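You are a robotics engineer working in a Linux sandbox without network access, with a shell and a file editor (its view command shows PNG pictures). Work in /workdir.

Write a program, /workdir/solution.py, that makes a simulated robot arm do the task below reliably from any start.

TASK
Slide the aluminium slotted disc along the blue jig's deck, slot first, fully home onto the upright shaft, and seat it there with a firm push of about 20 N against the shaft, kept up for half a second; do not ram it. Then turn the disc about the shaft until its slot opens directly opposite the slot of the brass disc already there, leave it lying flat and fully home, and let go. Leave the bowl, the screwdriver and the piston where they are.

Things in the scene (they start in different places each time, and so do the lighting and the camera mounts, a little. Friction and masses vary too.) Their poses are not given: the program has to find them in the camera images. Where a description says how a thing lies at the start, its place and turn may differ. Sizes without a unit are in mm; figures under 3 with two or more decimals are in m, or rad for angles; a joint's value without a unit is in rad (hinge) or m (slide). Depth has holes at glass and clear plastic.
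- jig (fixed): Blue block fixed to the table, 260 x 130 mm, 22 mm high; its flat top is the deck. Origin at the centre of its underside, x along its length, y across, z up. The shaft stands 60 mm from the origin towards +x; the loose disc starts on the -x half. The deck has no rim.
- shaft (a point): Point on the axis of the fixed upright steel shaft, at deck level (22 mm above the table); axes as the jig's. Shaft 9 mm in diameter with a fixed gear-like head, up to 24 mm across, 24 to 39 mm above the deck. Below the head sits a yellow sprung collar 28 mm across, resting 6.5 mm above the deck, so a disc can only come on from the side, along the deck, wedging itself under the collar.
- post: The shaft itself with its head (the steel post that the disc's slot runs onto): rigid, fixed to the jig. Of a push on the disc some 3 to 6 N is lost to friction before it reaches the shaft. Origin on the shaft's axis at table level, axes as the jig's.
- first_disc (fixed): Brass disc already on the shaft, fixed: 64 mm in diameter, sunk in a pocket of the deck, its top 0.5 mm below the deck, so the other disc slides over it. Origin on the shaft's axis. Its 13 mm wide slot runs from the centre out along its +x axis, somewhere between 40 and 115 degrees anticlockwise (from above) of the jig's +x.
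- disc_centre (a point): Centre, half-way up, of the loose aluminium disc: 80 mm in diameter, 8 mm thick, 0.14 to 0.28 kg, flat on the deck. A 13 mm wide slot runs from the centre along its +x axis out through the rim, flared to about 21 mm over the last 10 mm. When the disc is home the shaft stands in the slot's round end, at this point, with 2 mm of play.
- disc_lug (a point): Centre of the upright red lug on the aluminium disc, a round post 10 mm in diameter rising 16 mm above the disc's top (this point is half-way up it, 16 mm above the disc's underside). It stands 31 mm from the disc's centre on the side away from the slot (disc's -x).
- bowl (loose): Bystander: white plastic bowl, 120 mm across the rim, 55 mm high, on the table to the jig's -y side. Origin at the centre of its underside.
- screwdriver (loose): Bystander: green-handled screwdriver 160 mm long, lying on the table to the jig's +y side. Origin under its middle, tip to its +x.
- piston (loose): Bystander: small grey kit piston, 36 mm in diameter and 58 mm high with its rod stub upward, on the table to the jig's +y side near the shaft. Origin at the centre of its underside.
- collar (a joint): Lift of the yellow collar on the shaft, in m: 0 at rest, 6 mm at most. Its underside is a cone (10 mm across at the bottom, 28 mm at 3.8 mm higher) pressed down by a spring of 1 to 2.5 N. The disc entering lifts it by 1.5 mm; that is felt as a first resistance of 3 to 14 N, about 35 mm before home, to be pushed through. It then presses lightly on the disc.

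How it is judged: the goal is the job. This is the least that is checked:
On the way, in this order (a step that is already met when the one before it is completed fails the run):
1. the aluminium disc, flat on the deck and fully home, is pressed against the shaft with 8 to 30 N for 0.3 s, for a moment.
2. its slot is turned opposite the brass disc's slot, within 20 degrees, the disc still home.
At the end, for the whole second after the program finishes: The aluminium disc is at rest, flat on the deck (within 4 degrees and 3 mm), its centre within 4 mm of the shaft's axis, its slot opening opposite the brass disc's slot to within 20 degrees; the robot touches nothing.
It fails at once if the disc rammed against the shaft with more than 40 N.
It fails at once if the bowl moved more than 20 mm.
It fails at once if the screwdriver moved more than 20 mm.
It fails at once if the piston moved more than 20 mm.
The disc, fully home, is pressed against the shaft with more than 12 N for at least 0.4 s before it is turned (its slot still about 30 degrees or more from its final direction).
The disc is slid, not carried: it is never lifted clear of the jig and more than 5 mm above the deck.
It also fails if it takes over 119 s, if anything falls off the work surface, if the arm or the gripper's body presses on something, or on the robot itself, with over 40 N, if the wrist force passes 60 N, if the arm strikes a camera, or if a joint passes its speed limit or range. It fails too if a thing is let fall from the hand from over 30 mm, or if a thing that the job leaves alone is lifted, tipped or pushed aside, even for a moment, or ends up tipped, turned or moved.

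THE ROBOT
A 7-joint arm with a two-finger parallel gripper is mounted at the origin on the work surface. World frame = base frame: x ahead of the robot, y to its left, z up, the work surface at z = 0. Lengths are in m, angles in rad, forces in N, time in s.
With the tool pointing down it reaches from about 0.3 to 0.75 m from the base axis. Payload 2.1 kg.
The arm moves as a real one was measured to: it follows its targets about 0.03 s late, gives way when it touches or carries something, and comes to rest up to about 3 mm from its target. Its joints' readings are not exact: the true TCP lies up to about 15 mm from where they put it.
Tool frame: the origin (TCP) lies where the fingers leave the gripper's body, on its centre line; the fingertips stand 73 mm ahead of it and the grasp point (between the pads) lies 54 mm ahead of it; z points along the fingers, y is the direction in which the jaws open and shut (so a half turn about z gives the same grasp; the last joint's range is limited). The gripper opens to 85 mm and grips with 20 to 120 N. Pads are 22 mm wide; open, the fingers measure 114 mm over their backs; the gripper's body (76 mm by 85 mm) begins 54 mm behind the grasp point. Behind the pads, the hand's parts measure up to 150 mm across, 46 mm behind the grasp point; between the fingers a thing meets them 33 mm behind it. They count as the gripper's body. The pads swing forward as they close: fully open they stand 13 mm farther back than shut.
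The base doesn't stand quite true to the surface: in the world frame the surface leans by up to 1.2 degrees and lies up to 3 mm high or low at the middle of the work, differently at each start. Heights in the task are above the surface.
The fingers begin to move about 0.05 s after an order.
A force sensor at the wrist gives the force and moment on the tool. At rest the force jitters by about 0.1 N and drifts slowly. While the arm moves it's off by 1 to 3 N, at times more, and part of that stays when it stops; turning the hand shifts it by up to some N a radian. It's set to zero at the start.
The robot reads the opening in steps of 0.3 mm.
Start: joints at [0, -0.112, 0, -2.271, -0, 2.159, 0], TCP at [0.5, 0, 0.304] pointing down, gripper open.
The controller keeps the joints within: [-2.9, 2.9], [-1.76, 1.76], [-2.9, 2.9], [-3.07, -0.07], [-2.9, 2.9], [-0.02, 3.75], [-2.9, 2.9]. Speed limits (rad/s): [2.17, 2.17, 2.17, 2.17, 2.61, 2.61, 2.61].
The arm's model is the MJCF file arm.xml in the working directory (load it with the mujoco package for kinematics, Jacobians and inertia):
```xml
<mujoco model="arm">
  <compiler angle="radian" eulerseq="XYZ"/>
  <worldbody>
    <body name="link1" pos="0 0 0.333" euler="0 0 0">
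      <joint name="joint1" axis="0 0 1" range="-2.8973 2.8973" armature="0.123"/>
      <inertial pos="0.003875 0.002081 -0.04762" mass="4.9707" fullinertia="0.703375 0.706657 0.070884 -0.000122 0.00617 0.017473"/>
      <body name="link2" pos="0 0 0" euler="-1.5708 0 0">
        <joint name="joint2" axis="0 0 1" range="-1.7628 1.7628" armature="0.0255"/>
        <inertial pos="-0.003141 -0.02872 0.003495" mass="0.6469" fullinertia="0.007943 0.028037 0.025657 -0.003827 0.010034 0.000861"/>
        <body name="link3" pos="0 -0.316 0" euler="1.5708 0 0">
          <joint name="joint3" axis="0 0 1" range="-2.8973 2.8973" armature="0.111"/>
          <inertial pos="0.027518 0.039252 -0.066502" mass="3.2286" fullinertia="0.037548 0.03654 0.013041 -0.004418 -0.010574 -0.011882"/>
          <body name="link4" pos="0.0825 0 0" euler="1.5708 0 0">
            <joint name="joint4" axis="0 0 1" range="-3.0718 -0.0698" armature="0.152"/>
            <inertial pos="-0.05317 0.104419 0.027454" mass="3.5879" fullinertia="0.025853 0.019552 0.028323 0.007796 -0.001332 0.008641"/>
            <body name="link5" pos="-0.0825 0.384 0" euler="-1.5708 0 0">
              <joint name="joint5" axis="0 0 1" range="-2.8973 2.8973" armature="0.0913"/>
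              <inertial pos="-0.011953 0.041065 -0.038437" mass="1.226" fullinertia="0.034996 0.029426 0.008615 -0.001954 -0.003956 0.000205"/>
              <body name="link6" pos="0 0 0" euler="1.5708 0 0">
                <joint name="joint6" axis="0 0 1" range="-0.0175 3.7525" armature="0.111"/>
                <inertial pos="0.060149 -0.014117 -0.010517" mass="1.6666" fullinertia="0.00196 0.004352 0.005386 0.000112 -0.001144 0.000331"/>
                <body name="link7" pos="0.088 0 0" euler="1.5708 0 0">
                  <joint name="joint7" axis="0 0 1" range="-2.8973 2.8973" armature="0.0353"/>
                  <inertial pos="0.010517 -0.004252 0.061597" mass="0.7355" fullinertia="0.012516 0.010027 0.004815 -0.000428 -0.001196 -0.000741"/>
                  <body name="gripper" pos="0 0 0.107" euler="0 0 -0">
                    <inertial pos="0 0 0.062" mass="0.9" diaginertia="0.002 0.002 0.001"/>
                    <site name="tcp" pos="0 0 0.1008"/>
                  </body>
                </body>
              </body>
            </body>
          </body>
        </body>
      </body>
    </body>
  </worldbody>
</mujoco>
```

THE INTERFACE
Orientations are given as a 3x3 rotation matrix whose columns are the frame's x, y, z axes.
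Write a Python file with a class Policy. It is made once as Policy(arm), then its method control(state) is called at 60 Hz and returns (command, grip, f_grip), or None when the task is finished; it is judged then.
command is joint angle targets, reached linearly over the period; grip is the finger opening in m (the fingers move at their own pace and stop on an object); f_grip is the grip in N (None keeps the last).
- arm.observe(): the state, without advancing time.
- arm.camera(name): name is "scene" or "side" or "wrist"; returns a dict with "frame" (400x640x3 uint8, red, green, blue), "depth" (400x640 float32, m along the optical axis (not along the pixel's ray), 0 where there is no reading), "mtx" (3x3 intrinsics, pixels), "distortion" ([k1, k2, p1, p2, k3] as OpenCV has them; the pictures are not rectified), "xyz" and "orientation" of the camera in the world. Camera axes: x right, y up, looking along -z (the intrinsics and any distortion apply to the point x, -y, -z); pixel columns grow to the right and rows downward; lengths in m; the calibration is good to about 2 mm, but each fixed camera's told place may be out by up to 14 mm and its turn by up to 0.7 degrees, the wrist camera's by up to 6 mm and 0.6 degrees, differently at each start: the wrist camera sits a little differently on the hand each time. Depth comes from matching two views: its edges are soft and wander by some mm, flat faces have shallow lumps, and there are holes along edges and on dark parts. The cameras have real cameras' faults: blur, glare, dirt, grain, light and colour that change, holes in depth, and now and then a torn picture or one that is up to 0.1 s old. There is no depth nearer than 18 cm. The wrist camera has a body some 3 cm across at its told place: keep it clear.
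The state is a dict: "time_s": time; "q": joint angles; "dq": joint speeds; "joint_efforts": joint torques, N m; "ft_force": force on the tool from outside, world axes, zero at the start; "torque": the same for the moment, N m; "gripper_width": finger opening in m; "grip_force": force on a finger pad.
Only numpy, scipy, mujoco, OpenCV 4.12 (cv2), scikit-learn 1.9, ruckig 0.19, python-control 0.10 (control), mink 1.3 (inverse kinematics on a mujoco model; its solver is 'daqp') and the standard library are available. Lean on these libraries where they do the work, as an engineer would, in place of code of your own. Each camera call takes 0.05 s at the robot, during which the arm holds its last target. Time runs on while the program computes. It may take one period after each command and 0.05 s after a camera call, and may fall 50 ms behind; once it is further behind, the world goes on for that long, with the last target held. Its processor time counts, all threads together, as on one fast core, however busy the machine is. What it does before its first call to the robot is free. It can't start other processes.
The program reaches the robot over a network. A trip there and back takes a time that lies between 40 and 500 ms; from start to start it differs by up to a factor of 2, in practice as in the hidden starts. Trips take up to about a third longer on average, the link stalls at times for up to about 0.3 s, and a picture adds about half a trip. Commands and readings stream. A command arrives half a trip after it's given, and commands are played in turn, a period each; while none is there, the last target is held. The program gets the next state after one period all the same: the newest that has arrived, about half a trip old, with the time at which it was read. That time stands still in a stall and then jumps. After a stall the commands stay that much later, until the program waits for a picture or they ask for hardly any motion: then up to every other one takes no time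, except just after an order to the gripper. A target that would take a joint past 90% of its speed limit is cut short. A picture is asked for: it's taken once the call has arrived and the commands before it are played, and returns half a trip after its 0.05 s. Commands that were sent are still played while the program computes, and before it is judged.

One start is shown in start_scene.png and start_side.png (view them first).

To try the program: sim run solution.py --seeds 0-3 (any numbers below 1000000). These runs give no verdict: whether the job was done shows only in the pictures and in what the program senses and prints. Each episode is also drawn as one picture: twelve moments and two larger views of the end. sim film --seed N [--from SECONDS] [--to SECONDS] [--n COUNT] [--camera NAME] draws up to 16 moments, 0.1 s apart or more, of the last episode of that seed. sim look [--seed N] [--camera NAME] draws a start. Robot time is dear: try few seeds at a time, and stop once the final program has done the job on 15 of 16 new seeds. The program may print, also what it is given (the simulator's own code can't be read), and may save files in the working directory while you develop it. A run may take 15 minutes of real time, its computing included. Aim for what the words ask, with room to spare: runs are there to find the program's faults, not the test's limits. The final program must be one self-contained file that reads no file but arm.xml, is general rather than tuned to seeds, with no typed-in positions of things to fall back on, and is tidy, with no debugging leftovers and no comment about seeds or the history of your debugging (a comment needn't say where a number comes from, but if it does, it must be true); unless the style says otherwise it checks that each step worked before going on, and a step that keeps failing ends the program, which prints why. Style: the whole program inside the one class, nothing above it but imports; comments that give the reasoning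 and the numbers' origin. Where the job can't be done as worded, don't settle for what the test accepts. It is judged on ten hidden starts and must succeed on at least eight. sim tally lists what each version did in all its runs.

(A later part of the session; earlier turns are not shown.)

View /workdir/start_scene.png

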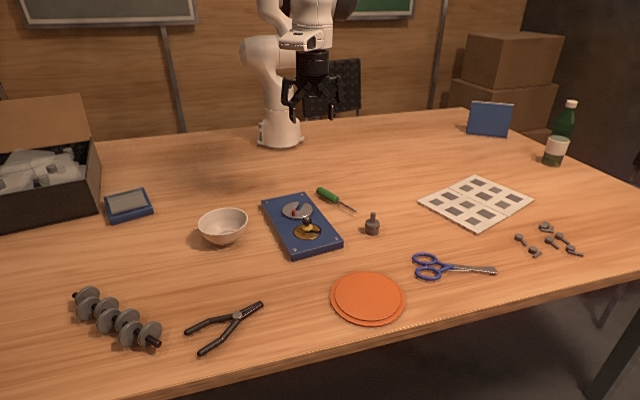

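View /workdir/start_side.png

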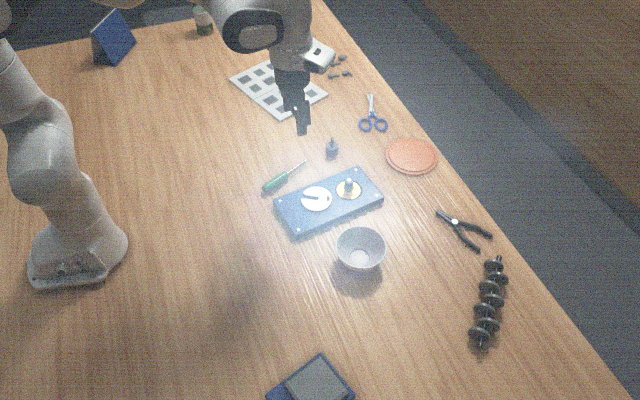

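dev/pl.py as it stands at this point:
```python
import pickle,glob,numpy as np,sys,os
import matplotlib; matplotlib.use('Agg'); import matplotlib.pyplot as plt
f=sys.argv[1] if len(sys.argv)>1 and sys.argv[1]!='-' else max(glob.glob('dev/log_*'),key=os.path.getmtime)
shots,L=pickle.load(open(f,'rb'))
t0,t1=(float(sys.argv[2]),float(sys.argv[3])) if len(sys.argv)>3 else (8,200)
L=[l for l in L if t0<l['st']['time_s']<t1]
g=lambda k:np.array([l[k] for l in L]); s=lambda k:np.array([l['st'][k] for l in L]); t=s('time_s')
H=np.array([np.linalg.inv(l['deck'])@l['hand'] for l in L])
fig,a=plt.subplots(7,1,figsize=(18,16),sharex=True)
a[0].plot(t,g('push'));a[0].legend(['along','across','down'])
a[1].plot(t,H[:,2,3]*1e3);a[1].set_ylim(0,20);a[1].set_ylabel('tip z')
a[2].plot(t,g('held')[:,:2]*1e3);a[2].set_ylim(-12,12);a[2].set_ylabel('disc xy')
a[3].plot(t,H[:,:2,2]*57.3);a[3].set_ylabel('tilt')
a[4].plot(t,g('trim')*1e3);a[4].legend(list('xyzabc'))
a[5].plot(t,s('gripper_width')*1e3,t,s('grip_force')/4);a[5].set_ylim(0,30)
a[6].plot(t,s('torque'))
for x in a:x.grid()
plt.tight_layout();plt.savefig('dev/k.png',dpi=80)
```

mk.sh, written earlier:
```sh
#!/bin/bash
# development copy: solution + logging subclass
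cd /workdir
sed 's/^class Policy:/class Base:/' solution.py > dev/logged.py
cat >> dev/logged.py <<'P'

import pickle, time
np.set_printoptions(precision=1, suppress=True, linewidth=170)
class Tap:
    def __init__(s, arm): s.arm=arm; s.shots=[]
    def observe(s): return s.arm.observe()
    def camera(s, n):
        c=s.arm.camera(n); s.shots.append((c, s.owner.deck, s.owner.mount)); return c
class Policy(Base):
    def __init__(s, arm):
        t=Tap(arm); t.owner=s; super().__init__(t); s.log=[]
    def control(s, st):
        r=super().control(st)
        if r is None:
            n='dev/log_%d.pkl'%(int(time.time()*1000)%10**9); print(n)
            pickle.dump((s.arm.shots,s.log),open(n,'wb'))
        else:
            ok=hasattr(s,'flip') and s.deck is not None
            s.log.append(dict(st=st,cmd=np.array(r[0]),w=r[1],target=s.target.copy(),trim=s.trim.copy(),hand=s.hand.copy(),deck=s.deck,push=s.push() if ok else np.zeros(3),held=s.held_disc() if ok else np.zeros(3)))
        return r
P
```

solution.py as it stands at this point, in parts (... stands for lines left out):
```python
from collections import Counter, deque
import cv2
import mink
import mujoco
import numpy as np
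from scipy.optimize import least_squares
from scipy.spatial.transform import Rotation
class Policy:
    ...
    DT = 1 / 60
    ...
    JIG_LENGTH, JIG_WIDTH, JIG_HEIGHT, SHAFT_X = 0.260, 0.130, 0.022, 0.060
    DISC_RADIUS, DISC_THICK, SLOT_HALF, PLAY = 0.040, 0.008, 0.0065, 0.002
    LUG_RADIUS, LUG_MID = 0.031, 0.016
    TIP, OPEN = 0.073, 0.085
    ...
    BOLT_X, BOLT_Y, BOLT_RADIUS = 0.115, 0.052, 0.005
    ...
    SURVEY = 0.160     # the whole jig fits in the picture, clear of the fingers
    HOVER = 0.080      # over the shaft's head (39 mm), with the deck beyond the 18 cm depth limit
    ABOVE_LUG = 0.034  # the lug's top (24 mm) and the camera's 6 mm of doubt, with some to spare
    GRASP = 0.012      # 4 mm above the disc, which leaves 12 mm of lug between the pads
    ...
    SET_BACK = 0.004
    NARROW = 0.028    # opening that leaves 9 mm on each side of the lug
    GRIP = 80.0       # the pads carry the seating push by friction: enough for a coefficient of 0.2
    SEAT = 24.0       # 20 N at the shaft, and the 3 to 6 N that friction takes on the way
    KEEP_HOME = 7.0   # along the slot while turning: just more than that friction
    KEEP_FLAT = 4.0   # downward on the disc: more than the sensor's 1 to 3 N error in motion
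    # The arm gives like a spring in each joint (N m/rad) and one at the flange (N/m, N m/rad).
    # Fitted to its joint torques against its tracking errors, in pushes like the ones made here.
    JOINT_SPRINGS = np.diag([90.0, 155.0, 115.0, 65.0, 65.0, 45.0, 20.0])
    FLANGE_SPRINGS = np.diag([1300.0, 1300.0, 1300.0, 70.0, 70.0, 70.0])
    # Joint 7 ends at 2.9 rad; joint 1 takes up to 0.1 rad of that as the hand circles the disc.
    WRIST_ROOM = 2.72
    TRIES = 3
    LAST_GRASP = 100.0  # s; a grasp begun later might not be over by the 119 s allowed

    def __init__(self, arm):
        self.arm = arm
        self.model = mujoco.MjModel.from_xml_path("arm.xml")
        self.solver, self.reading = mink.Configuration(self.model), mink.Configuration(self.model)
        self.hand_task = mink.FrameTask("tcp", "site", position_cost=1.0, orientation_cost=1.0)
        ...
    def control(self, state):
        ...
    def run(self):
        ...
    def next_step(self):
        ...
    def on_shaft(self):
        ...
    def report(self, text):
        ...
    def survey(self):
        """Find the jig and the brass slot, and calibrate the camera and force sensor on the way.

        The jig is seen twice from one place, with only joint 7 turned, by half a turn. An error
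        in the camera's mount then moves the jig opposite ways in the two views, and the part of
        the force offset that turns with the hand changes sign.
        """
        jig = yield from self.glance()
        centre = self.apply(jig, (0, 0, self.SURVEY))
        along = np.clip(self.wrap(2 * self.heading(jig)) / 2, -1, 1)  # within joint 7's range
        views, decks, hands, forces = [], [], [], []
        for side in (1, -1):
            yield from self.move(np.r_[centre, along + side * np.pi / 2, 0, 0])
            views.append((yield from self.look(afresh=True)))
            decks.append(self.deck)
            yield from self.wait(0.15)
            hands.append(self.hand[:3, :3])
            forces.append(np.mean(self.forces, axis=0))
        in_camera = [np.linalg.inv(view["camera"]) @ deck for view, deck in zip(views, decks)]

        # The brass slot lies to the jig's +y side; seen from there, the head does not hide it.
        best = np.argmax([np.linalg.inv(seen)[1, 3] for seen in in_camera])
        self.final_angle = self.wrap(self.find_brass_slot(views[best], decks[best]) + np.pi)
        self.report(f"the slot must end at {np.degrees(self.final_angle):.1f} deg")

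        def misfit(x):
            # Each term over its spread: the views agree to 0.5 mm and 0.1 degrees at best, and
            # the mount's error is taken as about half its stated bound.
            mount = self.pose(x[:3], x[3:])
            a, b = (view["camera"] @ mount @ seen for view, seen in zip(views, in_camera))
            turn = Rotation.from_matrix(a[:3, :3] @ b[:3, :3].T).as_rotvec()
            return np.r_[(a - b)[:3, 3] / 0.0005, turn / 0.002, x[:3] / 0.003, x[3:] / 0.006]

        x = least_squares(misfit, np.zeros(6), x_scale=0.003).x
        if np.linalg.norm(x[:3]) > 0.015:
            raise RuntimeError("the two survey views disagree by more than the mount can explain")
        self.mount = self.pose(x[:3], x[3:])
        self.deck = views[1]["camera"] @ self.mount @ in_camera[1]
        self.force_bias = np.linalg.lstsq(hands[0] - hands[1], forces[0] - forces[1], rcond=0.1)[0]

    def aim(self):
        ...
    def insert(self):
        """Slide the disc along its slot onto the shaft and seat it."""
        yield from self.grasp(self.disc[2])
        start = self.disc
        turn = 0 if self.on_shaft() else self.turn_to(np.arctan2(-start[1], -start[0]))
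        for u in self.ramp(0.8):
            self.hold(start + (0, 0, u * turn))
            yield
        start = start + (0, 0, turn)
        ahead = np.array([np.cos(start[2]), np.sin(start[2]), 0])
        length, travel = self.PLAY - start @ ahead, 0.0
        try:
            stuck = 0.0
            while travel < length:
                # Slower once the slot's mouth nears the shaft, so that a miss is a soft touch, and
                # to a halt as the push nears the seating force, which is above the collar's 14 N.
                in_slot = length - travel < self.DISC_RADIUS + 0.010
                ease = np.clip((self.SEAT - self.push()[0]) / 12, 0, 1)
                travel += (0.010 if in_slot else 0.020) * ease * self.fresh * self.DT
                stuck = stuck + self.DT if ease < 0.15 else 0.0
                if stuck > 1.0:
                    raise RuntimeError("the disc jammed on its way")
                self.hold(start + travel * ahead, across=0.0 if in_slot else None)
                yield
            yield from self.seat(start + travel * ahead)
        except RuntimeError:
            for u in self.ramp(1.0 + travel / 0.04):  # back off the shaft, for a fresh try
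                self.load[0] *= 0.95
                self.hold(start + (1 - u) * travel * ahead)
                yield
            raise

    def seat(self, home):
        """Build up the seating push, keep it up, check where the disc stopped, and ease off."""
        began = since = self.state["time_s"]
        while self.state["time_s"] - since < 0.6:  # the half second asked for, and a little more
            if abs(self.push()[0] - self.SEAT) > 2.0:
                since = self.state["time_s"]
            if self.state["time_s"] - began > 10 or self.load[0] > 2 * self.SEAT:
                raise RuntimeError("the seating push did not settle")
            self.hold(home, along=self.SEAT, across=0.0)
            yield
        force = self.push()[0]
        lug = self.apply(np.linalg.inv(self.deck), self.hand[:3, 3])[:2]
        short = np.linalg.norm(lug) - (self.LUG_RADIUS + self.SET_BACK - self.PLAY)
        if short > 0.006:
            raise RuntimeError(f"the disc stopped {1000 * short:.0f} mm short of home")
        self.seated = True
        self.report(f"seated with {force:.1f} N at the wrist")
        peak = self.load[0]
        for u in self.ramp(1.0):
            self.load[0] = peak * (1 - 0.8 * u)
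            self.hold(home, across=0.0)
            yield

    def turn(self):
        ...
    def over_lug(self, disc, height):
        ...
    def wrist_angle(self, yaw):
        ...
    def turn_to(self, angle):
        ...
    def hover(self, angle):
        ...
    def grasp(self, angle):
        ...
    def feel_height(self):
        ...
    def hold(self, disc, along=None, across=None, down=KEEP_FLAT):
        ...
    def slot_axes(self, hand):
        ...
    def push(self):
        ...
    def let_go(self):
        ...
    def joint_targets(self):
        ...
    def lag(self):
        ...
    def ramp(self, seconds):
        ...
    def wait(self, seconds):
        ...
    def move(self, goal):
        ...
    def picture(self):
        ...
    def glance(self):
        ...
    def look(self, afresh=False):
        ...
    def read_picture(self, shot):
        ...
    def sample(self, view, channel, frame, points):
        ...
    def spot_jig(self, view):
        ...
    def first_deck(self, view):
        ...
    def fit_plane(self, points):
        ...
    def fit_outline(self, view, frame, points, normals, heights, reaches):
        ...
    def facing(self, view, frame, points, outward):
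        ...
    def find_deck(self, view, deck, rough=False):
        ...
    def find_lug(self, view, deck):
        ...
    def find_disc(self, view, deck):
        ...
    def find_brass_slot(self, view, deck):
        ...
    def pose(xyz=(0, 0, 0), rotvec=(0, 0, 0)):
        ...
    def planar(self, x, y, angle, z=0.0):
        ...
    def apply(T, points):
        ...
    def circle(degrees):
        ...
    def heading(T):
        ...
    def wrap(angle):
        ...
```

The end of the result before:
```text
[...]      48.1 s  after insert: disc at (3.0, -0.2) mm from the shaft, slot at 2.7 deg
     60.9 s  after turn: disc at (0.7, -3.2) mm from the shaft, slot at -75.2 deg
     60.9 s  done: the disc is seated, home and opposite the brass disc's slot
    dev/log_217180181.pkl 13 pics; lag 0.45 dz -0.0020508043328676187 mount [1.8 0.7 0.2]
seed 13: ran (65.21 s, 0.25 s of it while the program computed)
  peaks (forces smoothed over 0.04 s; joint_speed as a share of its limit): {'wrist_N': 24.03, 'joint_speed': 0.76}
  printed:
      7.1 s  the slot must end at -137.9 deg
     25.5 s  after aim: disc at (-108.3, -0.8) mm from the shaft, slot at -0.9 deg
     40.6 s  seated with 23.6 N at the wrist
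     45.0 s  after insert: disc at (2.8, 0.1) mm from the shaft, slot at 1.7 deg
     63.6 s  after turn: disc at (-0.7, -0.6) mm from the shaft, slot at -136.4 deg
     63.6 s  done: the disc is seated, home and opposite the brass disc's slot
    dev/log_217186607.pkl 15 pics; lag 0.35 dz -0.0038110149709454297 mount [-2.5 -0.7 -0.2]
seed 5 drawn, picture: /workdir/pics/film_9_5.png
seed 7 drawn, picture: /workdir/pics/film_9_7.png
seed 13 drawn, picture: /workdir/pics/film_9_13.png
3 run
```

```bash
cd /workdir && cat > dev/sum.py <<'E'
import pickle,glob,numpy as np,cv2,sys,os
sys.path.insert(0,'.')
from solution import Policy
import matplotlib; matplotlib.use('Agg'); import matplotlib.pyplot as plt
fs=sorted(glob.glob('dev/log_*'),key=os.path.getmtime)[-int(sys.argv[1]):]
fig,a=plt.subplots(len(fs),3,figsize=(20,3*len(fs)),gridspec_kw=dict(width_ratios=[1.3,1.3,3]))
for r,f in zip(a,fs):
    shots,L=pickle.load(open(f,'rb'));P=Policy(None)
    for ax,(k,deck) in zip(r,((4,None),(-1,L[-1]['deck']))):
        c,_,P.mount=shots[k];v=P.read_picture(c);deck=P.first_deck(v) if deck is None else deck
        x,y=np.meshgrid(np.arange(-.07,.07,.0004),np.arange(.06,-.06,-.0004))
        for i in range(3): v[i]=c['frame'][...,i].astype('f4')
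        ax.imshow(np.nan_to_num(np.dstack([P.sample(v,i,deck,np.dstack([x,y,0*x+(.008 if k<0 else 0)])) for i in range(3)])).astype('u1'),extent=(-70,70,-60,60))
        if k>0: b=P.find_brass_slot(v,deck)
        ax.plot(np.array([-55,55])*np.cos(b),np.array([-55,55])*np.sin(b),'g',lw=.8);ax.add_patch(plt.Circle((0,0),40,fill=False,color='lime',lw=.6))
    t=[l['st']['time_s'] for l in L];r[2].plot(t,[l['push'] for l in L]);r[2].grid();r[2].set_title(f+' q7max %.2f'%max(abs(l['st']['q'][6]) for l in L),fontsize=9)
plt.tight_layout();plt.savefig('dev/k.png',dpi=85)
E
python dev/sum.py 3
```

View /workdir/dev/k.png

View /workdir/pics/film_9_7.png

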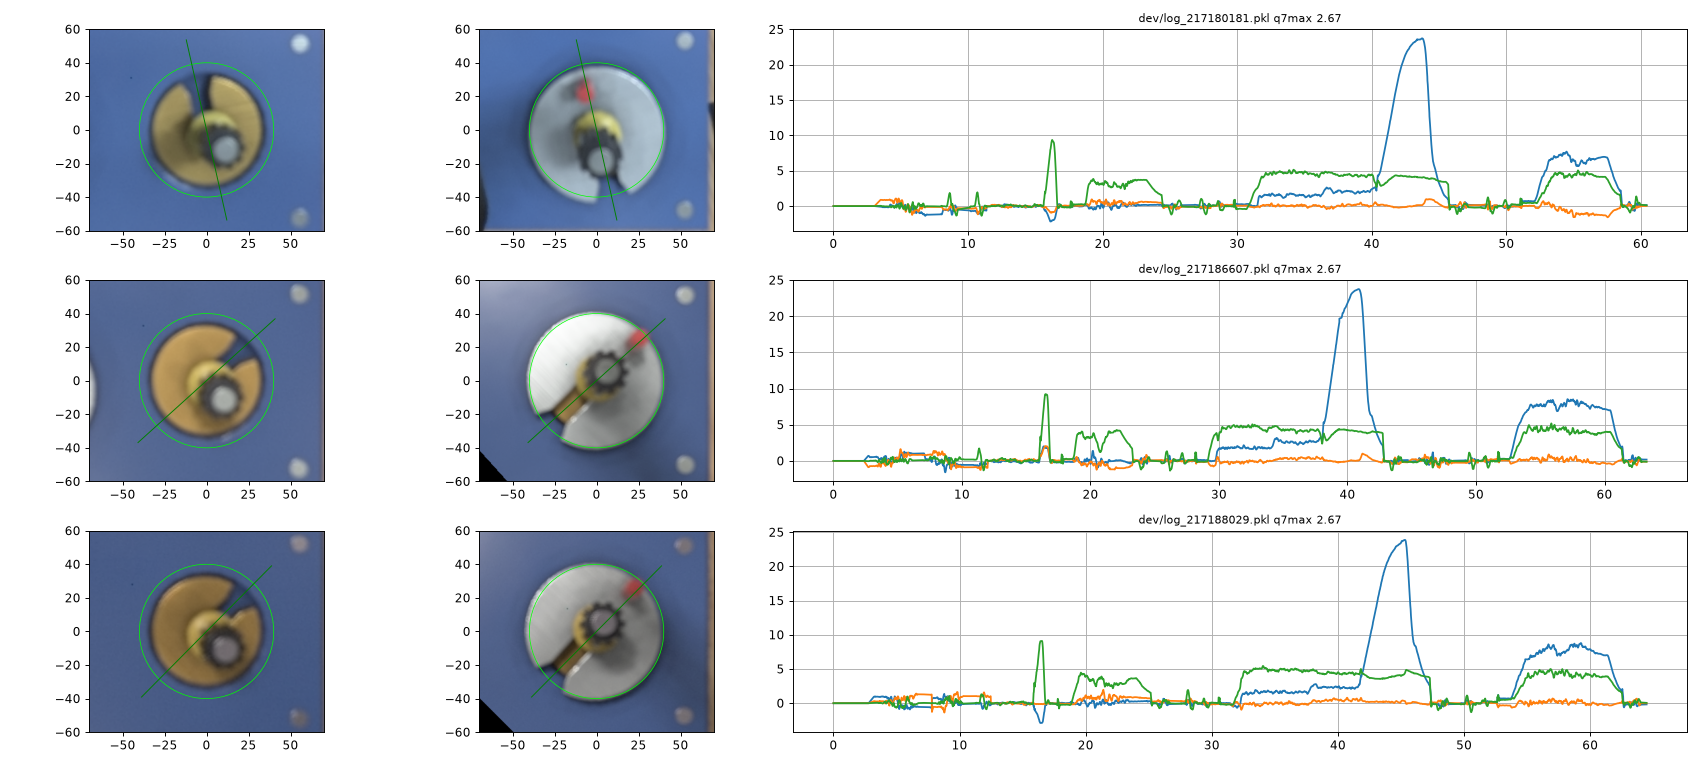

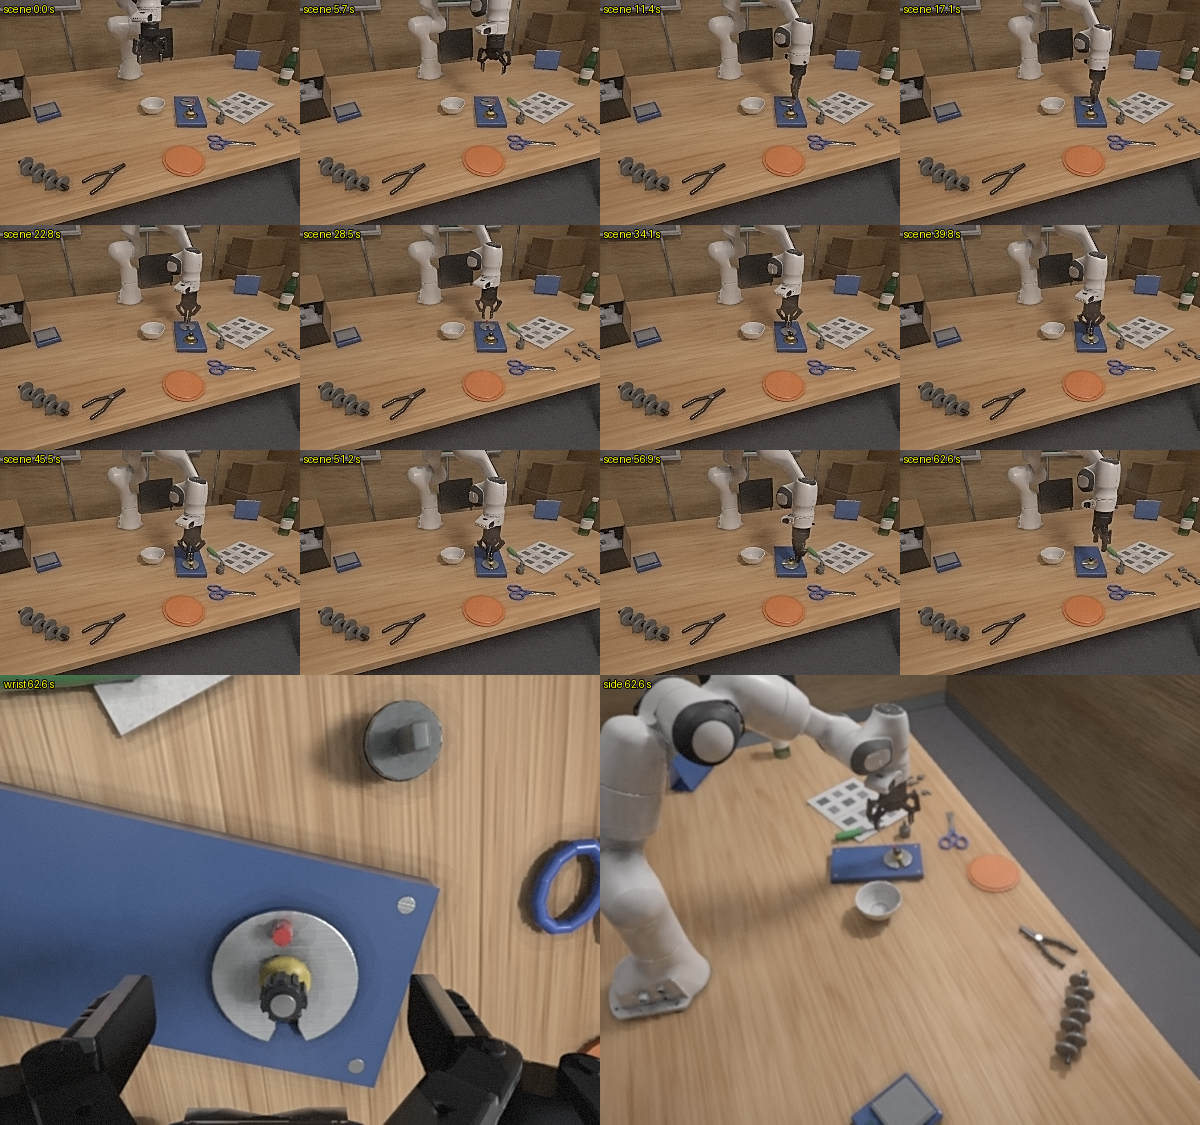

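```bash
cd /workdir && python - <<'E'
import pickle,glob,numpy as np
for f in sorted(glob.glob('dev/log_*'))[-3:]:
    L=pickle.load(open(f,'rb'))[1];q=np.array([l['st']['q'] for l in L]);i=abs(q[:,6]).argmax();print(f,L[i]['st']['time_s'],q[i].round(4),q.min(0).round(2),q.max(0).round(2))
s=open('solution.py').read()
a='''        along = np.clip(self.wrap(2 * self.heading(jig)) / 2, -1, 1)  # within joint 7's range
'''
assert a in s
s=s.replace(a,'''        bearing = np.arctan2(centre[1], centre[0])
        room = self.WRIST_ROOM - np.pi / 2
        along = bearing + np.clip(self.wrap(2 * (self.heading(jig) - bearing)) / 2, -room, room)
''')
open('solution.py','w').write(s)
E
dev/mk.sh; sed 's/^class Policy(Base)/class Logged(Base)/' dev/logged.py > dev/fault.py; cat >> dev/fault.py <<'E'
class Policy(Logged):
    n=0;m=0
    def insert(s):
        s.n+=1
        if s.n==1:   # believe the shaft is 13 mm to one side
            yield from s.hover(s.disc[2])
            s.deck=s.deck@s.planar(0,.013,0); s.disc=s.disc-(0,.013,0)
            try: yield from super().insert()
            finally: s.deck=s.deck@s.planar(0,-.013,0); s.disc=s.disc+(0,.013,0)
        else: yield from super().insert()
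    def aim(s):
        s.m+=1
        if s.m==1:   # believe the lug is 22 mm farther back
            yield from s.hover(0); s.disc=s.disc-.022*np.array([np.cos(s.disc[2]),np.sin(s.disc[2]),0]); s.height_error=0.0
            s.hover=lambda a: iter(())
            try: yield from super().aim()
            finally: del s.hover; s.height_error=None
        else: yield from super().aim()
E
sim run dev/fault.py --seeds 3; python dev/pl.py - 8 120
```

View /workdir/dev/k.png

```text
dev/log_217180181.pkl 18.3833 [ 3.8530e-01  4.2270e-01  1.4000e-03 -2.1304e+00  2.6700e-02  2.5460e+00
  2.6733e+00] [-0.   -0.11 -0.   -2.35 -0.    2.16 -0.9 ] [ 0.42  0.6   0.01 -1.81  0.04  2.63  2.67]
dev/log_217186607.pkl 52.775 [ 2.2690e-01  3.0170e-01  1.3000e-03 -2.3358e+00  2.0100e-02  2.6023e+00
 -2.6713e+00] [-0.   -0.12 -0.   -2.66 -0.    2.16 -2.67] [ 0.36  0.45  0.01 -2.1   0.04  2.72  2.13]
dev/log_217188029.pkl 53.8 [ 2.5800e-01  3.9400e-01  1.1000e-03 -2.1849e+00  3.6700e-02  2.5562e+00
 -2.6696e+00] [-0.   -0.11 -0.   -2.58 -0.    2.16 -2.67] [ 0.44  0.54  0.01 -1.93  0.06  2.72  2.16]
seed 3: ran (93.02 s, 0.27 s of it while the program computed)
  peaks (forces smoothed over 0.04 s; joint_speed as a share of its limit): {'wrist_N': 26.07, 'joint_speed': 0.77}
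  printed:
      6.9 s  the slot must end at -127.0 deg
     13.7 s  aim failed: the lug is not between the pads
     16.9 s  after aim: disc at (-110.0, 0.5) mm from the shaft, slot at 63.2 deg
     32.3 s  after aim: disc at (-111.7, 0.4) mm from the shaft, slot at -0.5 deg
     46.7 s  insert failed: the disc jammed on its way
     50.0 s  after insert: disc at (-110.3, 5.3) mm from the shaft, slot at 6.5 deg
     58.0 s  after aim: disc at (-110.1, 1.5) mm from the shaft, slot at 0.3 deg
     73.2 s  seated with 23.4 N at the wrist
     77.5 s  after insert: disc at (2.8, 0.5) mm from the shaft, slot at -0.5 deg
     91.4 s  after turn: disc at (-1.5, -2.8) mm from the shaft, slot at -125.9 deg
     91.4 s  done: the disc is seated, home and opposite the brass disc's slot
    dev/log_217409163.pkl 21 pics; lag 0.35 dz -0.002889173436022109 mount [-0.8  0.6  0.2]
seed 3 drawn, picture: /workdir/pics/film_10_3.png
1 run
```

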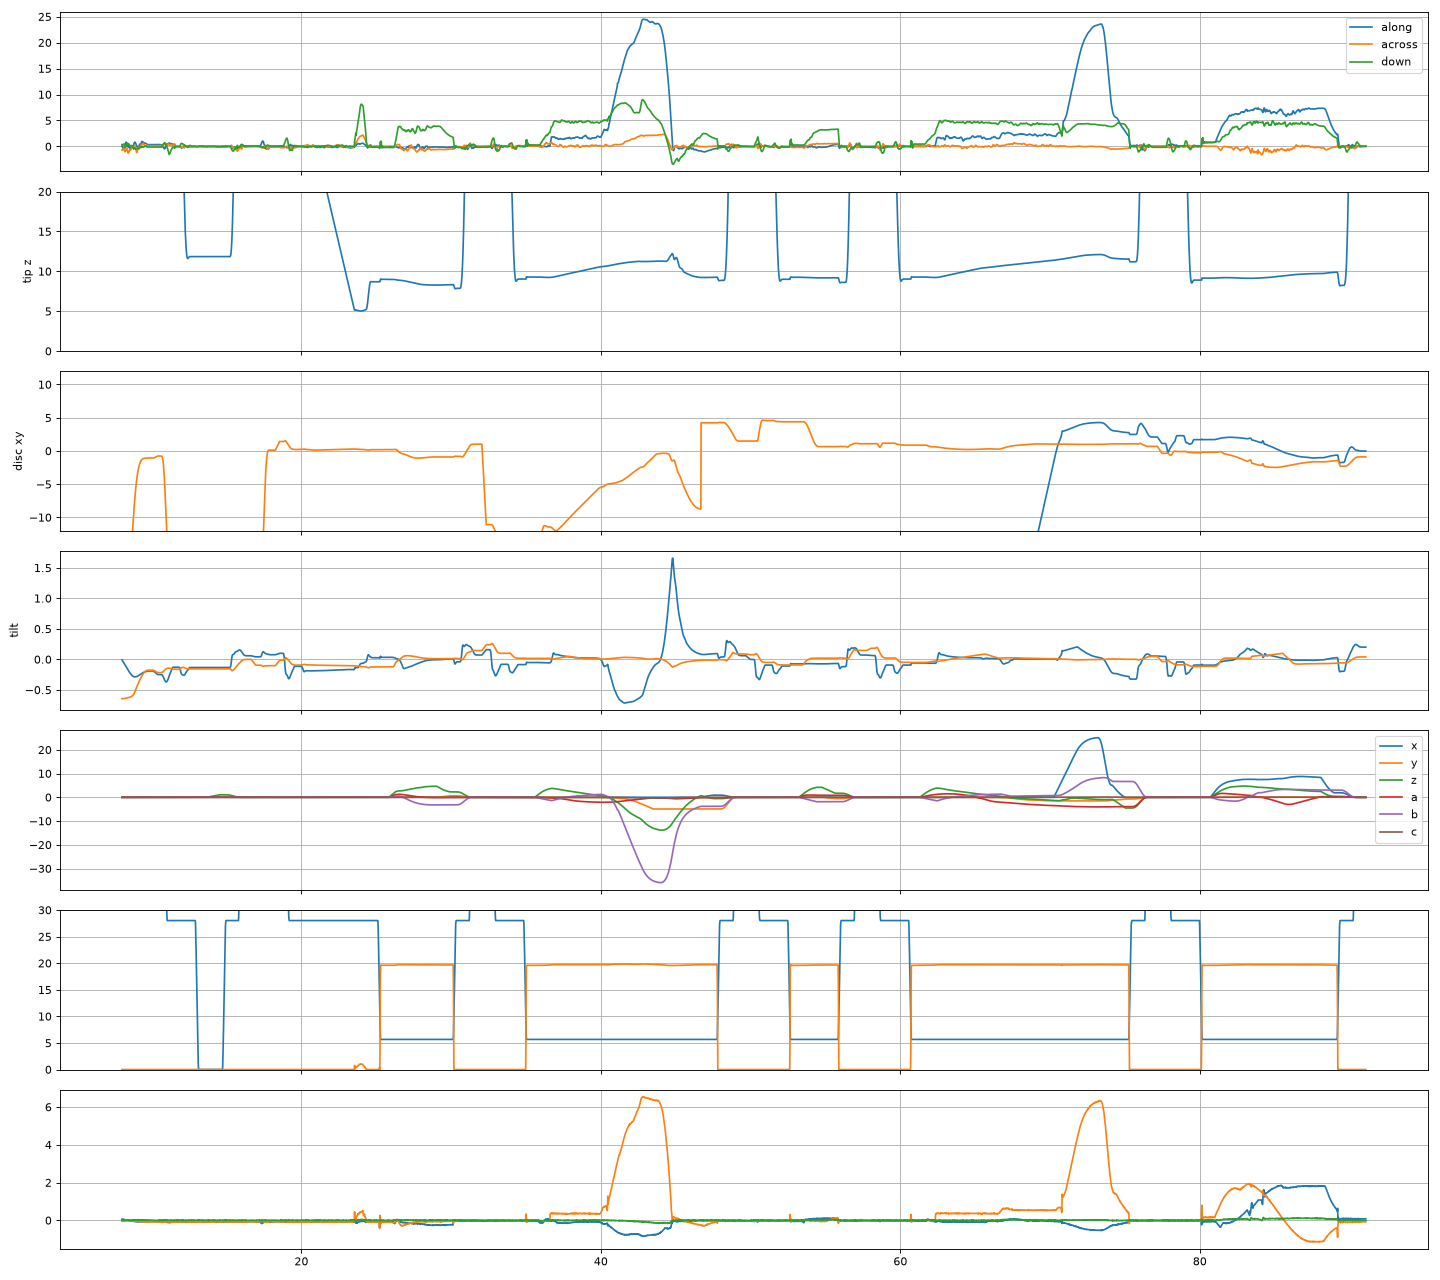

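```bash
cd /workdir && python - <<'E'
s=open('solution.py').read()
def rep(a,b):
    global s
    assert s.count(a)==1,(s.count(a),a)
    s=s.replace(a,b)
rep('''            for u in self.ramp(1.0 + travel / 0.04):  # back off the shaft, for a fresh try
                self.load[0] *= 0.95
''','''            # Back off for a fresh try, slowly enough for the force loop to keep the disc down.
            blocked = self.load[0]
            for u in self.ramp(2.0 + travel / 0.02):
                self.load[0] = blocked * max(1 - 5 * u, 0)
''')
rep('''            # Each term over its spread: the views agree to 0.5 mm and 0.1 degrees at best, and
            # the mount's error is taken as about half its stated bound.
''','''            # Each term over its assumed spread: 0.5 mm and 0.1 degrees between the views, and
            # for the mount's error about half its stated bound.
''')
rep("LAST_GRASP = 100.0  # s; a grasp begun later might not be over by the 119 s allowed","LAST_GRASP = 99.0  # s; a step takes up to some 20 s, and 119 s are allowed")
rep('''        lug = self.apply(np.linalg.inv(self.deck), self.hand[:3, 3])[:2]
        short = np.linalg.norm(lug) -''','''        tips = self.apply(np.linalg.inv(self.deck), self.hand[:3, 3])[:2]
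        short = np.linalg.norm(tips) -''')
rep('''        if short > 0.006:
''','''        if short > 0.006:  # over this distance the readings are good to some 3 mm
''')
open('solution.py','w').write(s)
E
awk 'length>100{print FILENAME": "FNR}' solution.py; sed -n 1,365p solution.py; sim run solution.py --seeds 100-103
```

```text
solution.py: 518
from collections import Counter, deque

import cv2
import mink
import mujoco
import numpy as np
from scipy.optimize import least_squares
from scipy.spatial.transform import Rotation


class Policy:
    """Slide the slotted disc onto the shaft, seat it, and turn it opposite the brass disc.

    The disc is always held by its lug, with the jaws closing across the slot's line: only that
    way do the fingers clear the collar when the disc is home. The job takes up to three grasps
    (aim, insert and seat, turn). After each the hand lets go and the wrist camera looks from
    close by, so the arm's absolute error, up to 15 mm, drops out and every step is checked.

    Poses are 4x4 matrices in the world as the joint readings give it. The deck frame has its
    origin on the shaft's axis at deck level, and the jig's axes; the disc's pose in it is
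    (x, y, slot angle). Steps are generators that yield once per control period. Units are SI.
    """

    DT = 1 / 60

    # Sizes from the task description.
    JIG_LENGTH, JIG_WIDTH, JIG_HEIGHT, SHAFT_X = 0.260, 0.130, 0.022, 0.060
    DISC_RADIUS, DISC_THICK, SLOT_HALF, PLAY = 0.040, 0.008, 0.0065, 0.002
    LUG_RADIUS, LUG_MID = 0.031, 0.016
    TIP, OPEN = 0.073, 0.085
    # The four bolt heads in the deck, from the jig's origin, as measured in wrist pictures.
    BOLT_X, BOLT_Y, BOLT_RADIUS = 0.115, 0.052, 0.005

    # Heights of the fingertips above the deck.
    SURVEY = 0.160     # the whole jig fits in the picture, clear of the fingers
    HOVER = 0.080      # over the shaft's head (39 mm), with the deck beyond the 18 cm depth limit
    ABOVE_LUG = 0.034  # the lug's top (24 mm) and the camera's 6 mm of doubt, with some to spare
    GRASP = 0.012      # 4 mm above the disc, which leaves 12 mm of lug between the pads

    # Pads centred on the lug would be 4 mm from the collar at home; set back, they have twice that.
    SET_BACK = 0.004
    NARROW = 0.028    # opening that leaves 9 mm on each side of the lug
    GRIP = 80.0       # the pads carry the seating push by friction: enough for a coefficient of 0.2
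    SEAT = 24.0       # 20 N at the shaft, and the 3 to 6 N that friction takes on the way
    KEEP_HOME = 7.0   # along the slot while turning: just more than that friction
    KEEP_FLAT = 4.0   # downward on the disc: more than the sensor's 1 to 3 N error in motion

    # The arm gives like a spring in each joint (N m/rad) and one at the flange (N/m, N m/rad).
    # Fitted to its joint torques against its tracking errors, in pushes like the ones made here.
    JOINT_SPRINGS = np.diag([90.0, 155.0, 115.0, 65.0, 65.0, 45.0, 20.0])
    FLANGE_SPRINGS = np.diag([1300.0, 1300.0, 1300.0, 70.0, 70.0, 70.0])
    # Joint 7 ends at 2.9 rad; joint 1 takes up to 0.1 rad of that as the hand circles the disc.
    WRIST_ROOM = 2.72
    TRIES = 3
    LAST_GRASP = 99.0  # s; a step takes up to some 20 s, and 119 s are allowed

    def __init__(self, arm):
        self.arm = arm
        self.model = mujoco.MjModel.from_xml_path("arm.xml")
        self.solver, self.reading = mink.Configuration(self.model), mink.Configuration(self.model)
        self.hand_task = mink.FrameTask("tcp", "site", position_cost=1.0, orientation_cost=1.0)
        # Holding joint 3 at zero spends the spare joint and leaves the hand's turning to joint 7.
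        self.elbow_task = mink.PostureTask(self.model, cost=[0, 0, 1, 0, 0, 0, 0])
        self.elbow_task.set_target(np.zeros(7))
        self.limits = [mink.ConfigurationLimit(self.model)]

        # What is asked of the arm.
        self.target = None              # fingertips: x, y, z, yaw, lean about x, lean about y
        self.load = np.zeros(3)         # force to exert: along the slot, across it, down
        self.upright = np.zeros(3)      # rotation that undoes what tilt remains under load
        self.flip = 0.0                 # pi when the hand is half a turn from the slot's direction
        self.width = self.OPEN

        # What is sensed.
        self.state = self.hand = None
        self.fresh = False              # whether the last state was newer than the one before
        self.forces = deque(maxlen=6)   # 0.1 s of readings
        self.force_zero = np.zeros(3)
        self.force_bias = np.zeros(3)   # the part of the sensor's offset that turns with the hand
        self.picture_times = deque([0.5], maxlen=5)
        self.rays = None
        self.mount = np.eye(4)          # the wrist camera's true pose relative to its told one
        self.height_error = None        # of the camera's deck, as found by touch
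        self.deck = self.disc = self.final_angle = None
        self.seated = False

        self.steps = self.run()

    def control(self, state):
        self.fresh = self.state is None or state["time_s"] > self.state["time_s"]
        self.state = state
        self.reading.update(np.asarray(state["q"], float))
        tcp = self.reading.get_transform_frame_to_world("tcp", "site").as_matrix()
        self.hand = tcp @ self.pose((0, 0, self.TIP))
        self.forces.append(state["ft_force"] - self.hand[:3, :3] @ self.force_bias)
        if self.target is None:
            self.solver.update(self.reading.q)
            self.target = np.r_[self.hand[:3, 3], self.heading(self.hand), 0, 0]
        try:
            next(self.steps)
        except StopIteration:
            return None
        return self.joint_targets(), self.width, self.GRIP

    # ------------------------------------------------------------------ the job

    def run(self):
        """Take whichever step the last look calls for, until none is left or one keeps failing."""
        tries = Counter()
        try:
            yield from self.survey()
            while (step := self.next_step()) is not None:
                tries[step] += 1
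                if tries[step] > self.TRIES:
                    raise RuntimeError(f"step '{step.__name__}' did not work in {self.TRIES} tries")
                if self.state["time_s"] > self.LAST_GRASP:
                    raise RuntimeError(f"no time left for step '{step.__name__}'")
                try:
                    yield from step()
                except RuntimeError as error:
                    self.report(f"{step.__name__} failed: {error}")
                yield from self.let_go()
                yield from self.look()
                x, y, angle = self.disc
                self.report(f"after {step.__name__}: disc at ({1000 * x:.1f}, {1000 * y:.1f}) mm "
                            f"from the shaft, slot at {np.degrees(angle):.1f} deg")
            self.report("done: the disc is seated, home and opposite the brass disc's slot")
        except (RuntimeError, LookupError) as error:
            self.report(f"giving up: {error}")

    def next_step(self):
        x, y, angle = self.disc
        if not self.on_shaft():
            # Up to 5 degrees are put right within the inserting grasp.
            aimed = abs(self.wrap(np.arctan2(-y, -x) - angle)) < np.radians(5)
            return self.insert if aimed else self.aim
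        # Home, the centre is 0 to 2 mm past the shaft's axis; the camera is good to about 1 mm.
        past = x * np.cos(angle) + y * np.sin(angle)
        if not self.seated or past < -0.006:
            return self.insert
        if past < -0.001 or abs(self.wrap(self.final_angle - angle)) > np.radians(6):
            return self.turn
        return None

    def on_shaft(self):
        return np.hypot(*self.disc[:2]) < self.DISC_RADIUS

    def report(self, text):
        print(f"{self.state['time_s']:5.1f} s  {text}")

    def survey(self):
        """Find the jig and the brass slot, and calibrate the camera and force sensor on the way.

        The jig is seen twice from one place, with only joint 7 turned, by half a turn. An error
        in the camera's mount then moves the jig opposite ways in the two views, and the part of
        the force offset that turns with the hand changes sign.
        """
        jig = yield from self.glance()
        centre = self.apply(jig, (0, 0, self.SURVEY))
        bearing = np.arctan2(centre[1], centre[0])
        room = self.WRIST_ROOM - np.pi / 2
        along = bearing + np.clip(self.wrap(2 * (self.heading(jig) - bearing)) / 2, -room, room)
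        views, decks, hands, forces = [], [], [], []
        for side in (1, -1):
            yield from self.move(np.r_[centre, along + side * np.pi / 2, 0, 0])
            views.append((yield from self.look(afresh=True)))
            decks.append(self.deck)
            yield from self.wait(0.15)
            hands.append(self.hand[:3, :3])
            forces.append(np.mean(self.forces, axis=0))
        in_camera = [np.linalg.inv(view["camera"]) @ deck for view, deck in zip(views, decks)]

        # The brass slot lies to the jig's +y side; seen from there, the head does not hide it.
        best = np.argmax([np.linalg.inv(seen)[1, 3] for seen in in_camera])
        self.final_angle = self.wrap(self.find_brass_slot(views[best], decks[best]) + np.pi)
        self.report(f"the slot must end at {np.degrees(self.final_angle):.1f} deg")

        def misfit(x):
            # Each term over its assumed spread: 0.5 mm and 0.1 degrees between the views, and
            # for the mount's error about half its stated bound.
            mount = self.pose(x[:3], x[3:])
            a, b = (view["camera"] @ mount @ seen for view, seen in zip(views, in_camera))
            turn = Rotation.from_matrix(a[:3, :3] @ b[:3, :3].T).as_rotvec()
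            return np.r_[(a - b)[:3, 3] / 0.0005, turn / 0.002, x[:3] / 0.003, x[3:] / 0.006]

        x = least_squares(misfit, np.zeros(6), x_scale=0.003).x
        if np.linalg.norm(x[:3]) > 0.015:
            raise RuntimeError("the two survey views disagree by more than the mount can explain")
        self.mount = self.pose(x[:3], x[3:])
        self.deck = views[1]["camera"] @ self.mount @ in_camera[1]
        self.force_bias = np.linalg.lstsq(hands[0] - hands[1], forces[0] - forces[1], rcond=0.1)[0]

    def aim(self):
        """Turn the disc on the deck, and bring it to the centre line, slot towards the shaft."""
        yield from self.grasp(0)
        start, turn = self.disc, self.turn_to(0)
        for u in self.ramp(1.0 + abs(turn) / 0.6):
            self.hold(start + u * np.array([0, -start[1], turn]))
            yield
        yield from self.wait(self.lag())

    def insert(self):
        """Slide the disc along its slot onto the shaft and seat it."""
        yield from self.grasp(self.disc[2])
        start = self.disc
        turn = 0 if self.on_shaft() else self.turn_to(np.arctan2(-start[1], -start[0]))
        for u in self.ramp(0.8):
            self.hold(start + (0, 0, u * turn))
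            yield
        start = start + (0, 0, turn)
        ahead = np.array([np.cos(start[2]), np.sin(start[2]), 0])
        length, travel = self.PLAY - start @ ahead, 0.0
        try:
            stuck = 0.0
            while travel < length:
                # Slower once the slot's mouth nears the shaft, so that a miss is a soft touch, and
                # to a halt as the push nears the seating force, which is above the collar's 14 N.
                in_slot = length - travel < self.DISC_RADIUS + 0.010
                ease = np.clip((self.SEAT - self.push()[0]) / 12, 0, 1)
                travel += (0.010 if in_slot else 0.020) * ease * self.fresh * self.DT
                stuck = stuck + self.DT if ease < 0.15 else 0.0
                if stuck > 1.0:
                    raise RuntimeError("the disc jammed on its way")
                self.hold(start + travel * ahead, across=0.0 if in_slot else None)
                yield
            yield from self.seat(start + travel * ahead)
        except RuntimeError:
            # Back off for a fresh try, slowly enough for the force loop to keep the disc down.
            blocked = self.load[0]
            for u in self.ramp(2.0 + travel / 0.02):
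                self.load[0] = blocked * max(1 - 5 * u, 0)
                self.hold(start + (1 - u) * travel * ahead)
                yield
            raise

    def seat(self, home):
        """Build up the seating push, keep it up, check where the disc stopped, and ease off."""
        began = since = self.state["time_s"]
        while self.state["time_s"] - since < 0.6:  # the half second asked for, and a little more
            if abs(self.push()[0] - self.SEAT) > 2.0:
                since = self.state["time_s"]
            if self.state["time_s"] - began > 10 or self.load[0] > 2 * self.SEAT:
                raise RuntimeError("the seating push did not settle")
            self.hold(home, along=self.SEAT, across=0.0)
            yield
        force = self.push()[0]
        tips = self.apply(np.linalg.inv(self.deck), self.hand[:3, 3])[:2]
        short = np.linalg.norm(tips) - (self.LUG_RADIUS + self.SET_BACK - self.PLAY)
        if short > 0.006:  # over this distance the readings are good to some 3 mm
            raise RuntimeError(f"the disc stopped {1000 * short:.0f} mm short of home")
        self.seated = True
        self.report(f"seated with {force:.1f} N at the wrist")
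        peak = self.load[0]
        for u in self.ramp(1.0):
            self.load[0] = peak * (1 - 0.8 * u)
            self.hold(home, across=0.0)
            yield

    def turn(self):
        """Turn the disc about the shaft, with the slot's end kept lightly against it."""
        yield from self.grasp(self.final_angle)
        start, turn = self.disc, self.turn_to(self.final_angle)
        # The disc as it lies is taken to be home, so the hand circles a point 2 mm short of its
        # centre. What error that leaves is taken up by the force along the slot.
        about_shaft = self.planar(*start) @ self.planar(-self.PLAY, 0, 0)
        for u in np.r_[self.ramp(1.5 + abs(turn) / 0.4), np.ones(int(self.lag() / self.DT))]:
            angle = start[2] + u * turn
            centre = about_shaft[:2, 3] + self.PLAY * np.array([np.cos(angle), np.sin(angle)])
            self.hold(np.r_[centre, angle], along=self.KEEP_HOME)
            yield

    # ------------------------------------------------------------------ handling the disc

    def over_lug(self, disc, height):
        """The hand's target for a disc at this pose, square to the deck."""
        frame = self.deck @ self.planar(*disc)
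        tip = (-self.LUG_RADIUS - self.SET_BACK, 0, height + (self.height_error or 0))
        yaw = self.target[3] + self.wrap(self.heading(frame) + self.flip - self.target[3])
        return np.r_[self.apply(frame, tip), yaw, -frame[1, 2], frame[0, 2]]

    def wrist_angle(self, yaw):
        """Joint 7 for this yaw of the hand, with the arm stretched towards the disc."""
        x, y, _ = self.apply(self.deck, (*self.disc[:2], 0))
        return np.arctan2(y, x) - yaw

    def turn_to(self, angle):
        """The turn that brings the held disc's slot to this angle, as far as joint 7 allows."""
        wrist = self.wrist_angle(self.target[3])
        return np.clip(self.wrap(angle - self.disc[2]),
                       wrist - self.WRIST_ROOM, wrist + self.WRIST_ROOM)

    def hover(self, angle):
        """Go above the lug, the way round that best lets joint 7 turn the slot to this angle."""
        self.flip = 0.0
        goal = self.over_lug(self.disc, self.HOVER)
        turn = self.wrap(angle - self.disc[2])
        options = []
        for halves in range(-2, 3):
            yaw = goal[3] + halves * np.pi
            if abs(self.wrist_angle(yaw)) < self.WRIST_ROOM:
                shortfall = max(abs(self.wrist_angle(yaw + turn)) - self.WRIST_ROOM, 0)
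                options.append((shortfall, abs(yaw - self.target[3]), yaw, halves % 2 * np.pi))
        _, swing, goal[3], self.flip = min(options)
        if swing > 0.2 or np.linalg.norm(goal[:3] - self.target[:3]) > 0.015:
            yield from self.move(goal)
            yield from self.look()

    def grasp(self, angle):
        """Take the lug, ready to turn the slot to this angle."""
        yield from self.hover(angle)
        self.width = self.NARROW
        yield from self.move(self.over_lug(self.disc, self.ABOVE_LUG))
        yield from self.wait(self.lag() + 0.1)
        self.force_zero = np.mean(self.forces, axis=0)
        if self.height_error is None:
            yield from self.feel_height()
        yield from self.move(self.over_lug(self.disc, self.GRASP))
        yield from self.wait(self.lag() + 0.1)
        if self.push()[2] > 6:
            raise RuntimeError("the fingers came down on something")
        self.width = 0.0
        yield from self.wait(self.lag() + 0.6)
        # The pads give under the grip: the 10 mm lug reads about 6 mm.
        if not 0.003 < self.state["gripper_width"] < 0.013:
            raise RuntimeError("the lug is not between the pads")

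    def feel_height(self):
        """Touch the disc's top beside the lug: the survey cannot tell the camera's own height."""
        height = self.ABOVE_LUG
        while self.push()[2] < 4:
            # At about 2 N/mm, this speed adds some 6 N before the touch is known here.
            height -= 0.008 * self.fresh * self.DT
            if height < self.DISC_THICK - 0.018:
                raise RuntimeError("the disc's top was not felt")
            self.target = self.over_lug(self.disc, height)
            yield
        error = self.apply(np.linalg.inv(self.deck), self.hand[:3, 3])[2] - self.DISC_THICK
        if error > 0.010:
            raise RuntimeError("the fingers touched something above the disc")
        self.height_error = error

    def hold(self, disc, along=None, across=None, down=KEEP_FLAT):
        """One period of holding the disc at a pose, with force control on the axes given a force.

        An integrator behind a delay does not overshoot while gain times delay is under 1/e, and
        lag() is about half as long again as the delay. Errors count up to 10 N, which limits how
        fast a push can build, and nothing is integrated while the link stalls.
        """
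        self.target = self.over_lug(disc, self.GRASP)
        gain = 0.45 / self.lag() * self.fresh * self.DT
        for axis, (wanted, felt) in enumerate(zip((along, across, down), self.push())):
            if wanted is not None:
                self.load[axis] += gain * np.clip(wanted - felt, -10, 10)
        self.upright += gain * np.cross(self.hand[:3, 2], -self.deck[:3, 2])

    def slot_axes(self, hand):
        """World directions along the slot, across it and down, for the hand holding the lug."""
        return (hand @ self.planar(0, 0, self.flip))[:3, :3]

    def push(self):
        """The force the hand puts on the disc: along the slot, across it and down."""
        return (self.force_zero - np.mean(self.forces, axis=0)) @ self.slot_axes(self.hand)

    def let_go(self):
        """Take the load off, so that the arm does not spring, then open and rise straight up."""
seed 100: ran (54.49 s, 0.05 s of it while the program computed)
  peaks (forces smoothed over 0.04 s; joint_speed as a share of its limit): {'wrist_N': 23.94, 'joint_speed': 0.75}
  printed:
      6.5 s  the slot must end at -71.1 deg
     22.9 s  after aim: disc at (-90.7, -1.5) mm from the shaft, slot at 0.0 deg
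     37.0 s  seated with 23.4 N at the wrist
     41.3 s  after insert: disc at (2.8, -0.4) mm from the shaft, slot at 2.2 deg
     53.0 s  after turn: disc at (0.7, -3.0) mm from the shaft, slot at -68.0 deg
     53.0 s  done: the disc is seated, home and opposite the brass disc's slot
seed 101: ran (77.63 s)
  peaks (forces smoothed over 0.04 s; joint_speed as a share of its limit): {'wrist_N': 23.65, 'joint_speed': 0.81}
  printed:
      7.6 s  the slot must end at -112.2 deg
     27.4 s  after aim: disc at (-116.6, -0.2) mm from the shaft, slot at 12.5 deg
     40.8 s  after aim: disc at (-113.7, -0.8) mm from the shaft, slot at -1.2 deg
     57.0 s  seated with 23.2 N at the wrist
     61.8 s  after insert: disc at (3.4, -0.0) mm from the shaft, slot at -0.2 deg
     76.1 s  after turn: disc at (-2.2, -3.3) mm from the shaft, slot at -113.0 deg
     76.1 s  done: the disc is seated, home and opposite the brass disc's slot
seed 102: ran (56.61 s)
  peaks (forces smoothed over 0.04 s; joint_speed as a share of its limit): {'wrist_N': 23.81, 'joint_speed': 0.83}
  printed:
      6.8 s  the slot must end at -95.1 deg
     22.4 s  after aim: disc at (-119.6, -0.2) mm from the shaft, slot at -0.3 deg
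     38.0 s  seated with 23.5 N at the wrist
     42.4 s  after insert: disc at (3.6, -0.2) mm from the shaft, slot at 1.9 deg
     55.1 s  after turn: disc at (0.2, -3.4) mm from the shaft, slot at -91.5 deg
     55.1 s  done: the disc is seated, home and opposite the brass disc's slot
seed 103: ran (57.45 s)
  peaks (forces smoothed over 0.04 s; joint_speed as a share of its limit): {'wrist_N': 24.1, 'joint_speed': 0.87}
  printed:
      7.7 s  the slot must end at -89.6 deg
     23.9 s  after aim: disc at (-97.0, 3.4) mm from the shaft, slot at 0.9 deg
     38.7 s  seated with 23.4 N at the wrist
     43.3 s  after insert: disc at (2.9, 0.2) mm from the shaft, slot at -3.6 deg
     55.9 s  after turn: disc at (0.1, -2.9) mm from the shaft, slot at -90.3 deg
     55.9 s  done: the disc is seated, home and opposite the brass disc's slot
seed 100 drawn, picture: /workdir/pics/film_14_100.png
seed 101 drawn, picture: /workdir/pics/film_14_101.png
seed 102 drawn, picture: /workdir/pics/film_14_102.png
seed 103 drawn, picture: /workdir/pics/film_14_103.png
4 run
```

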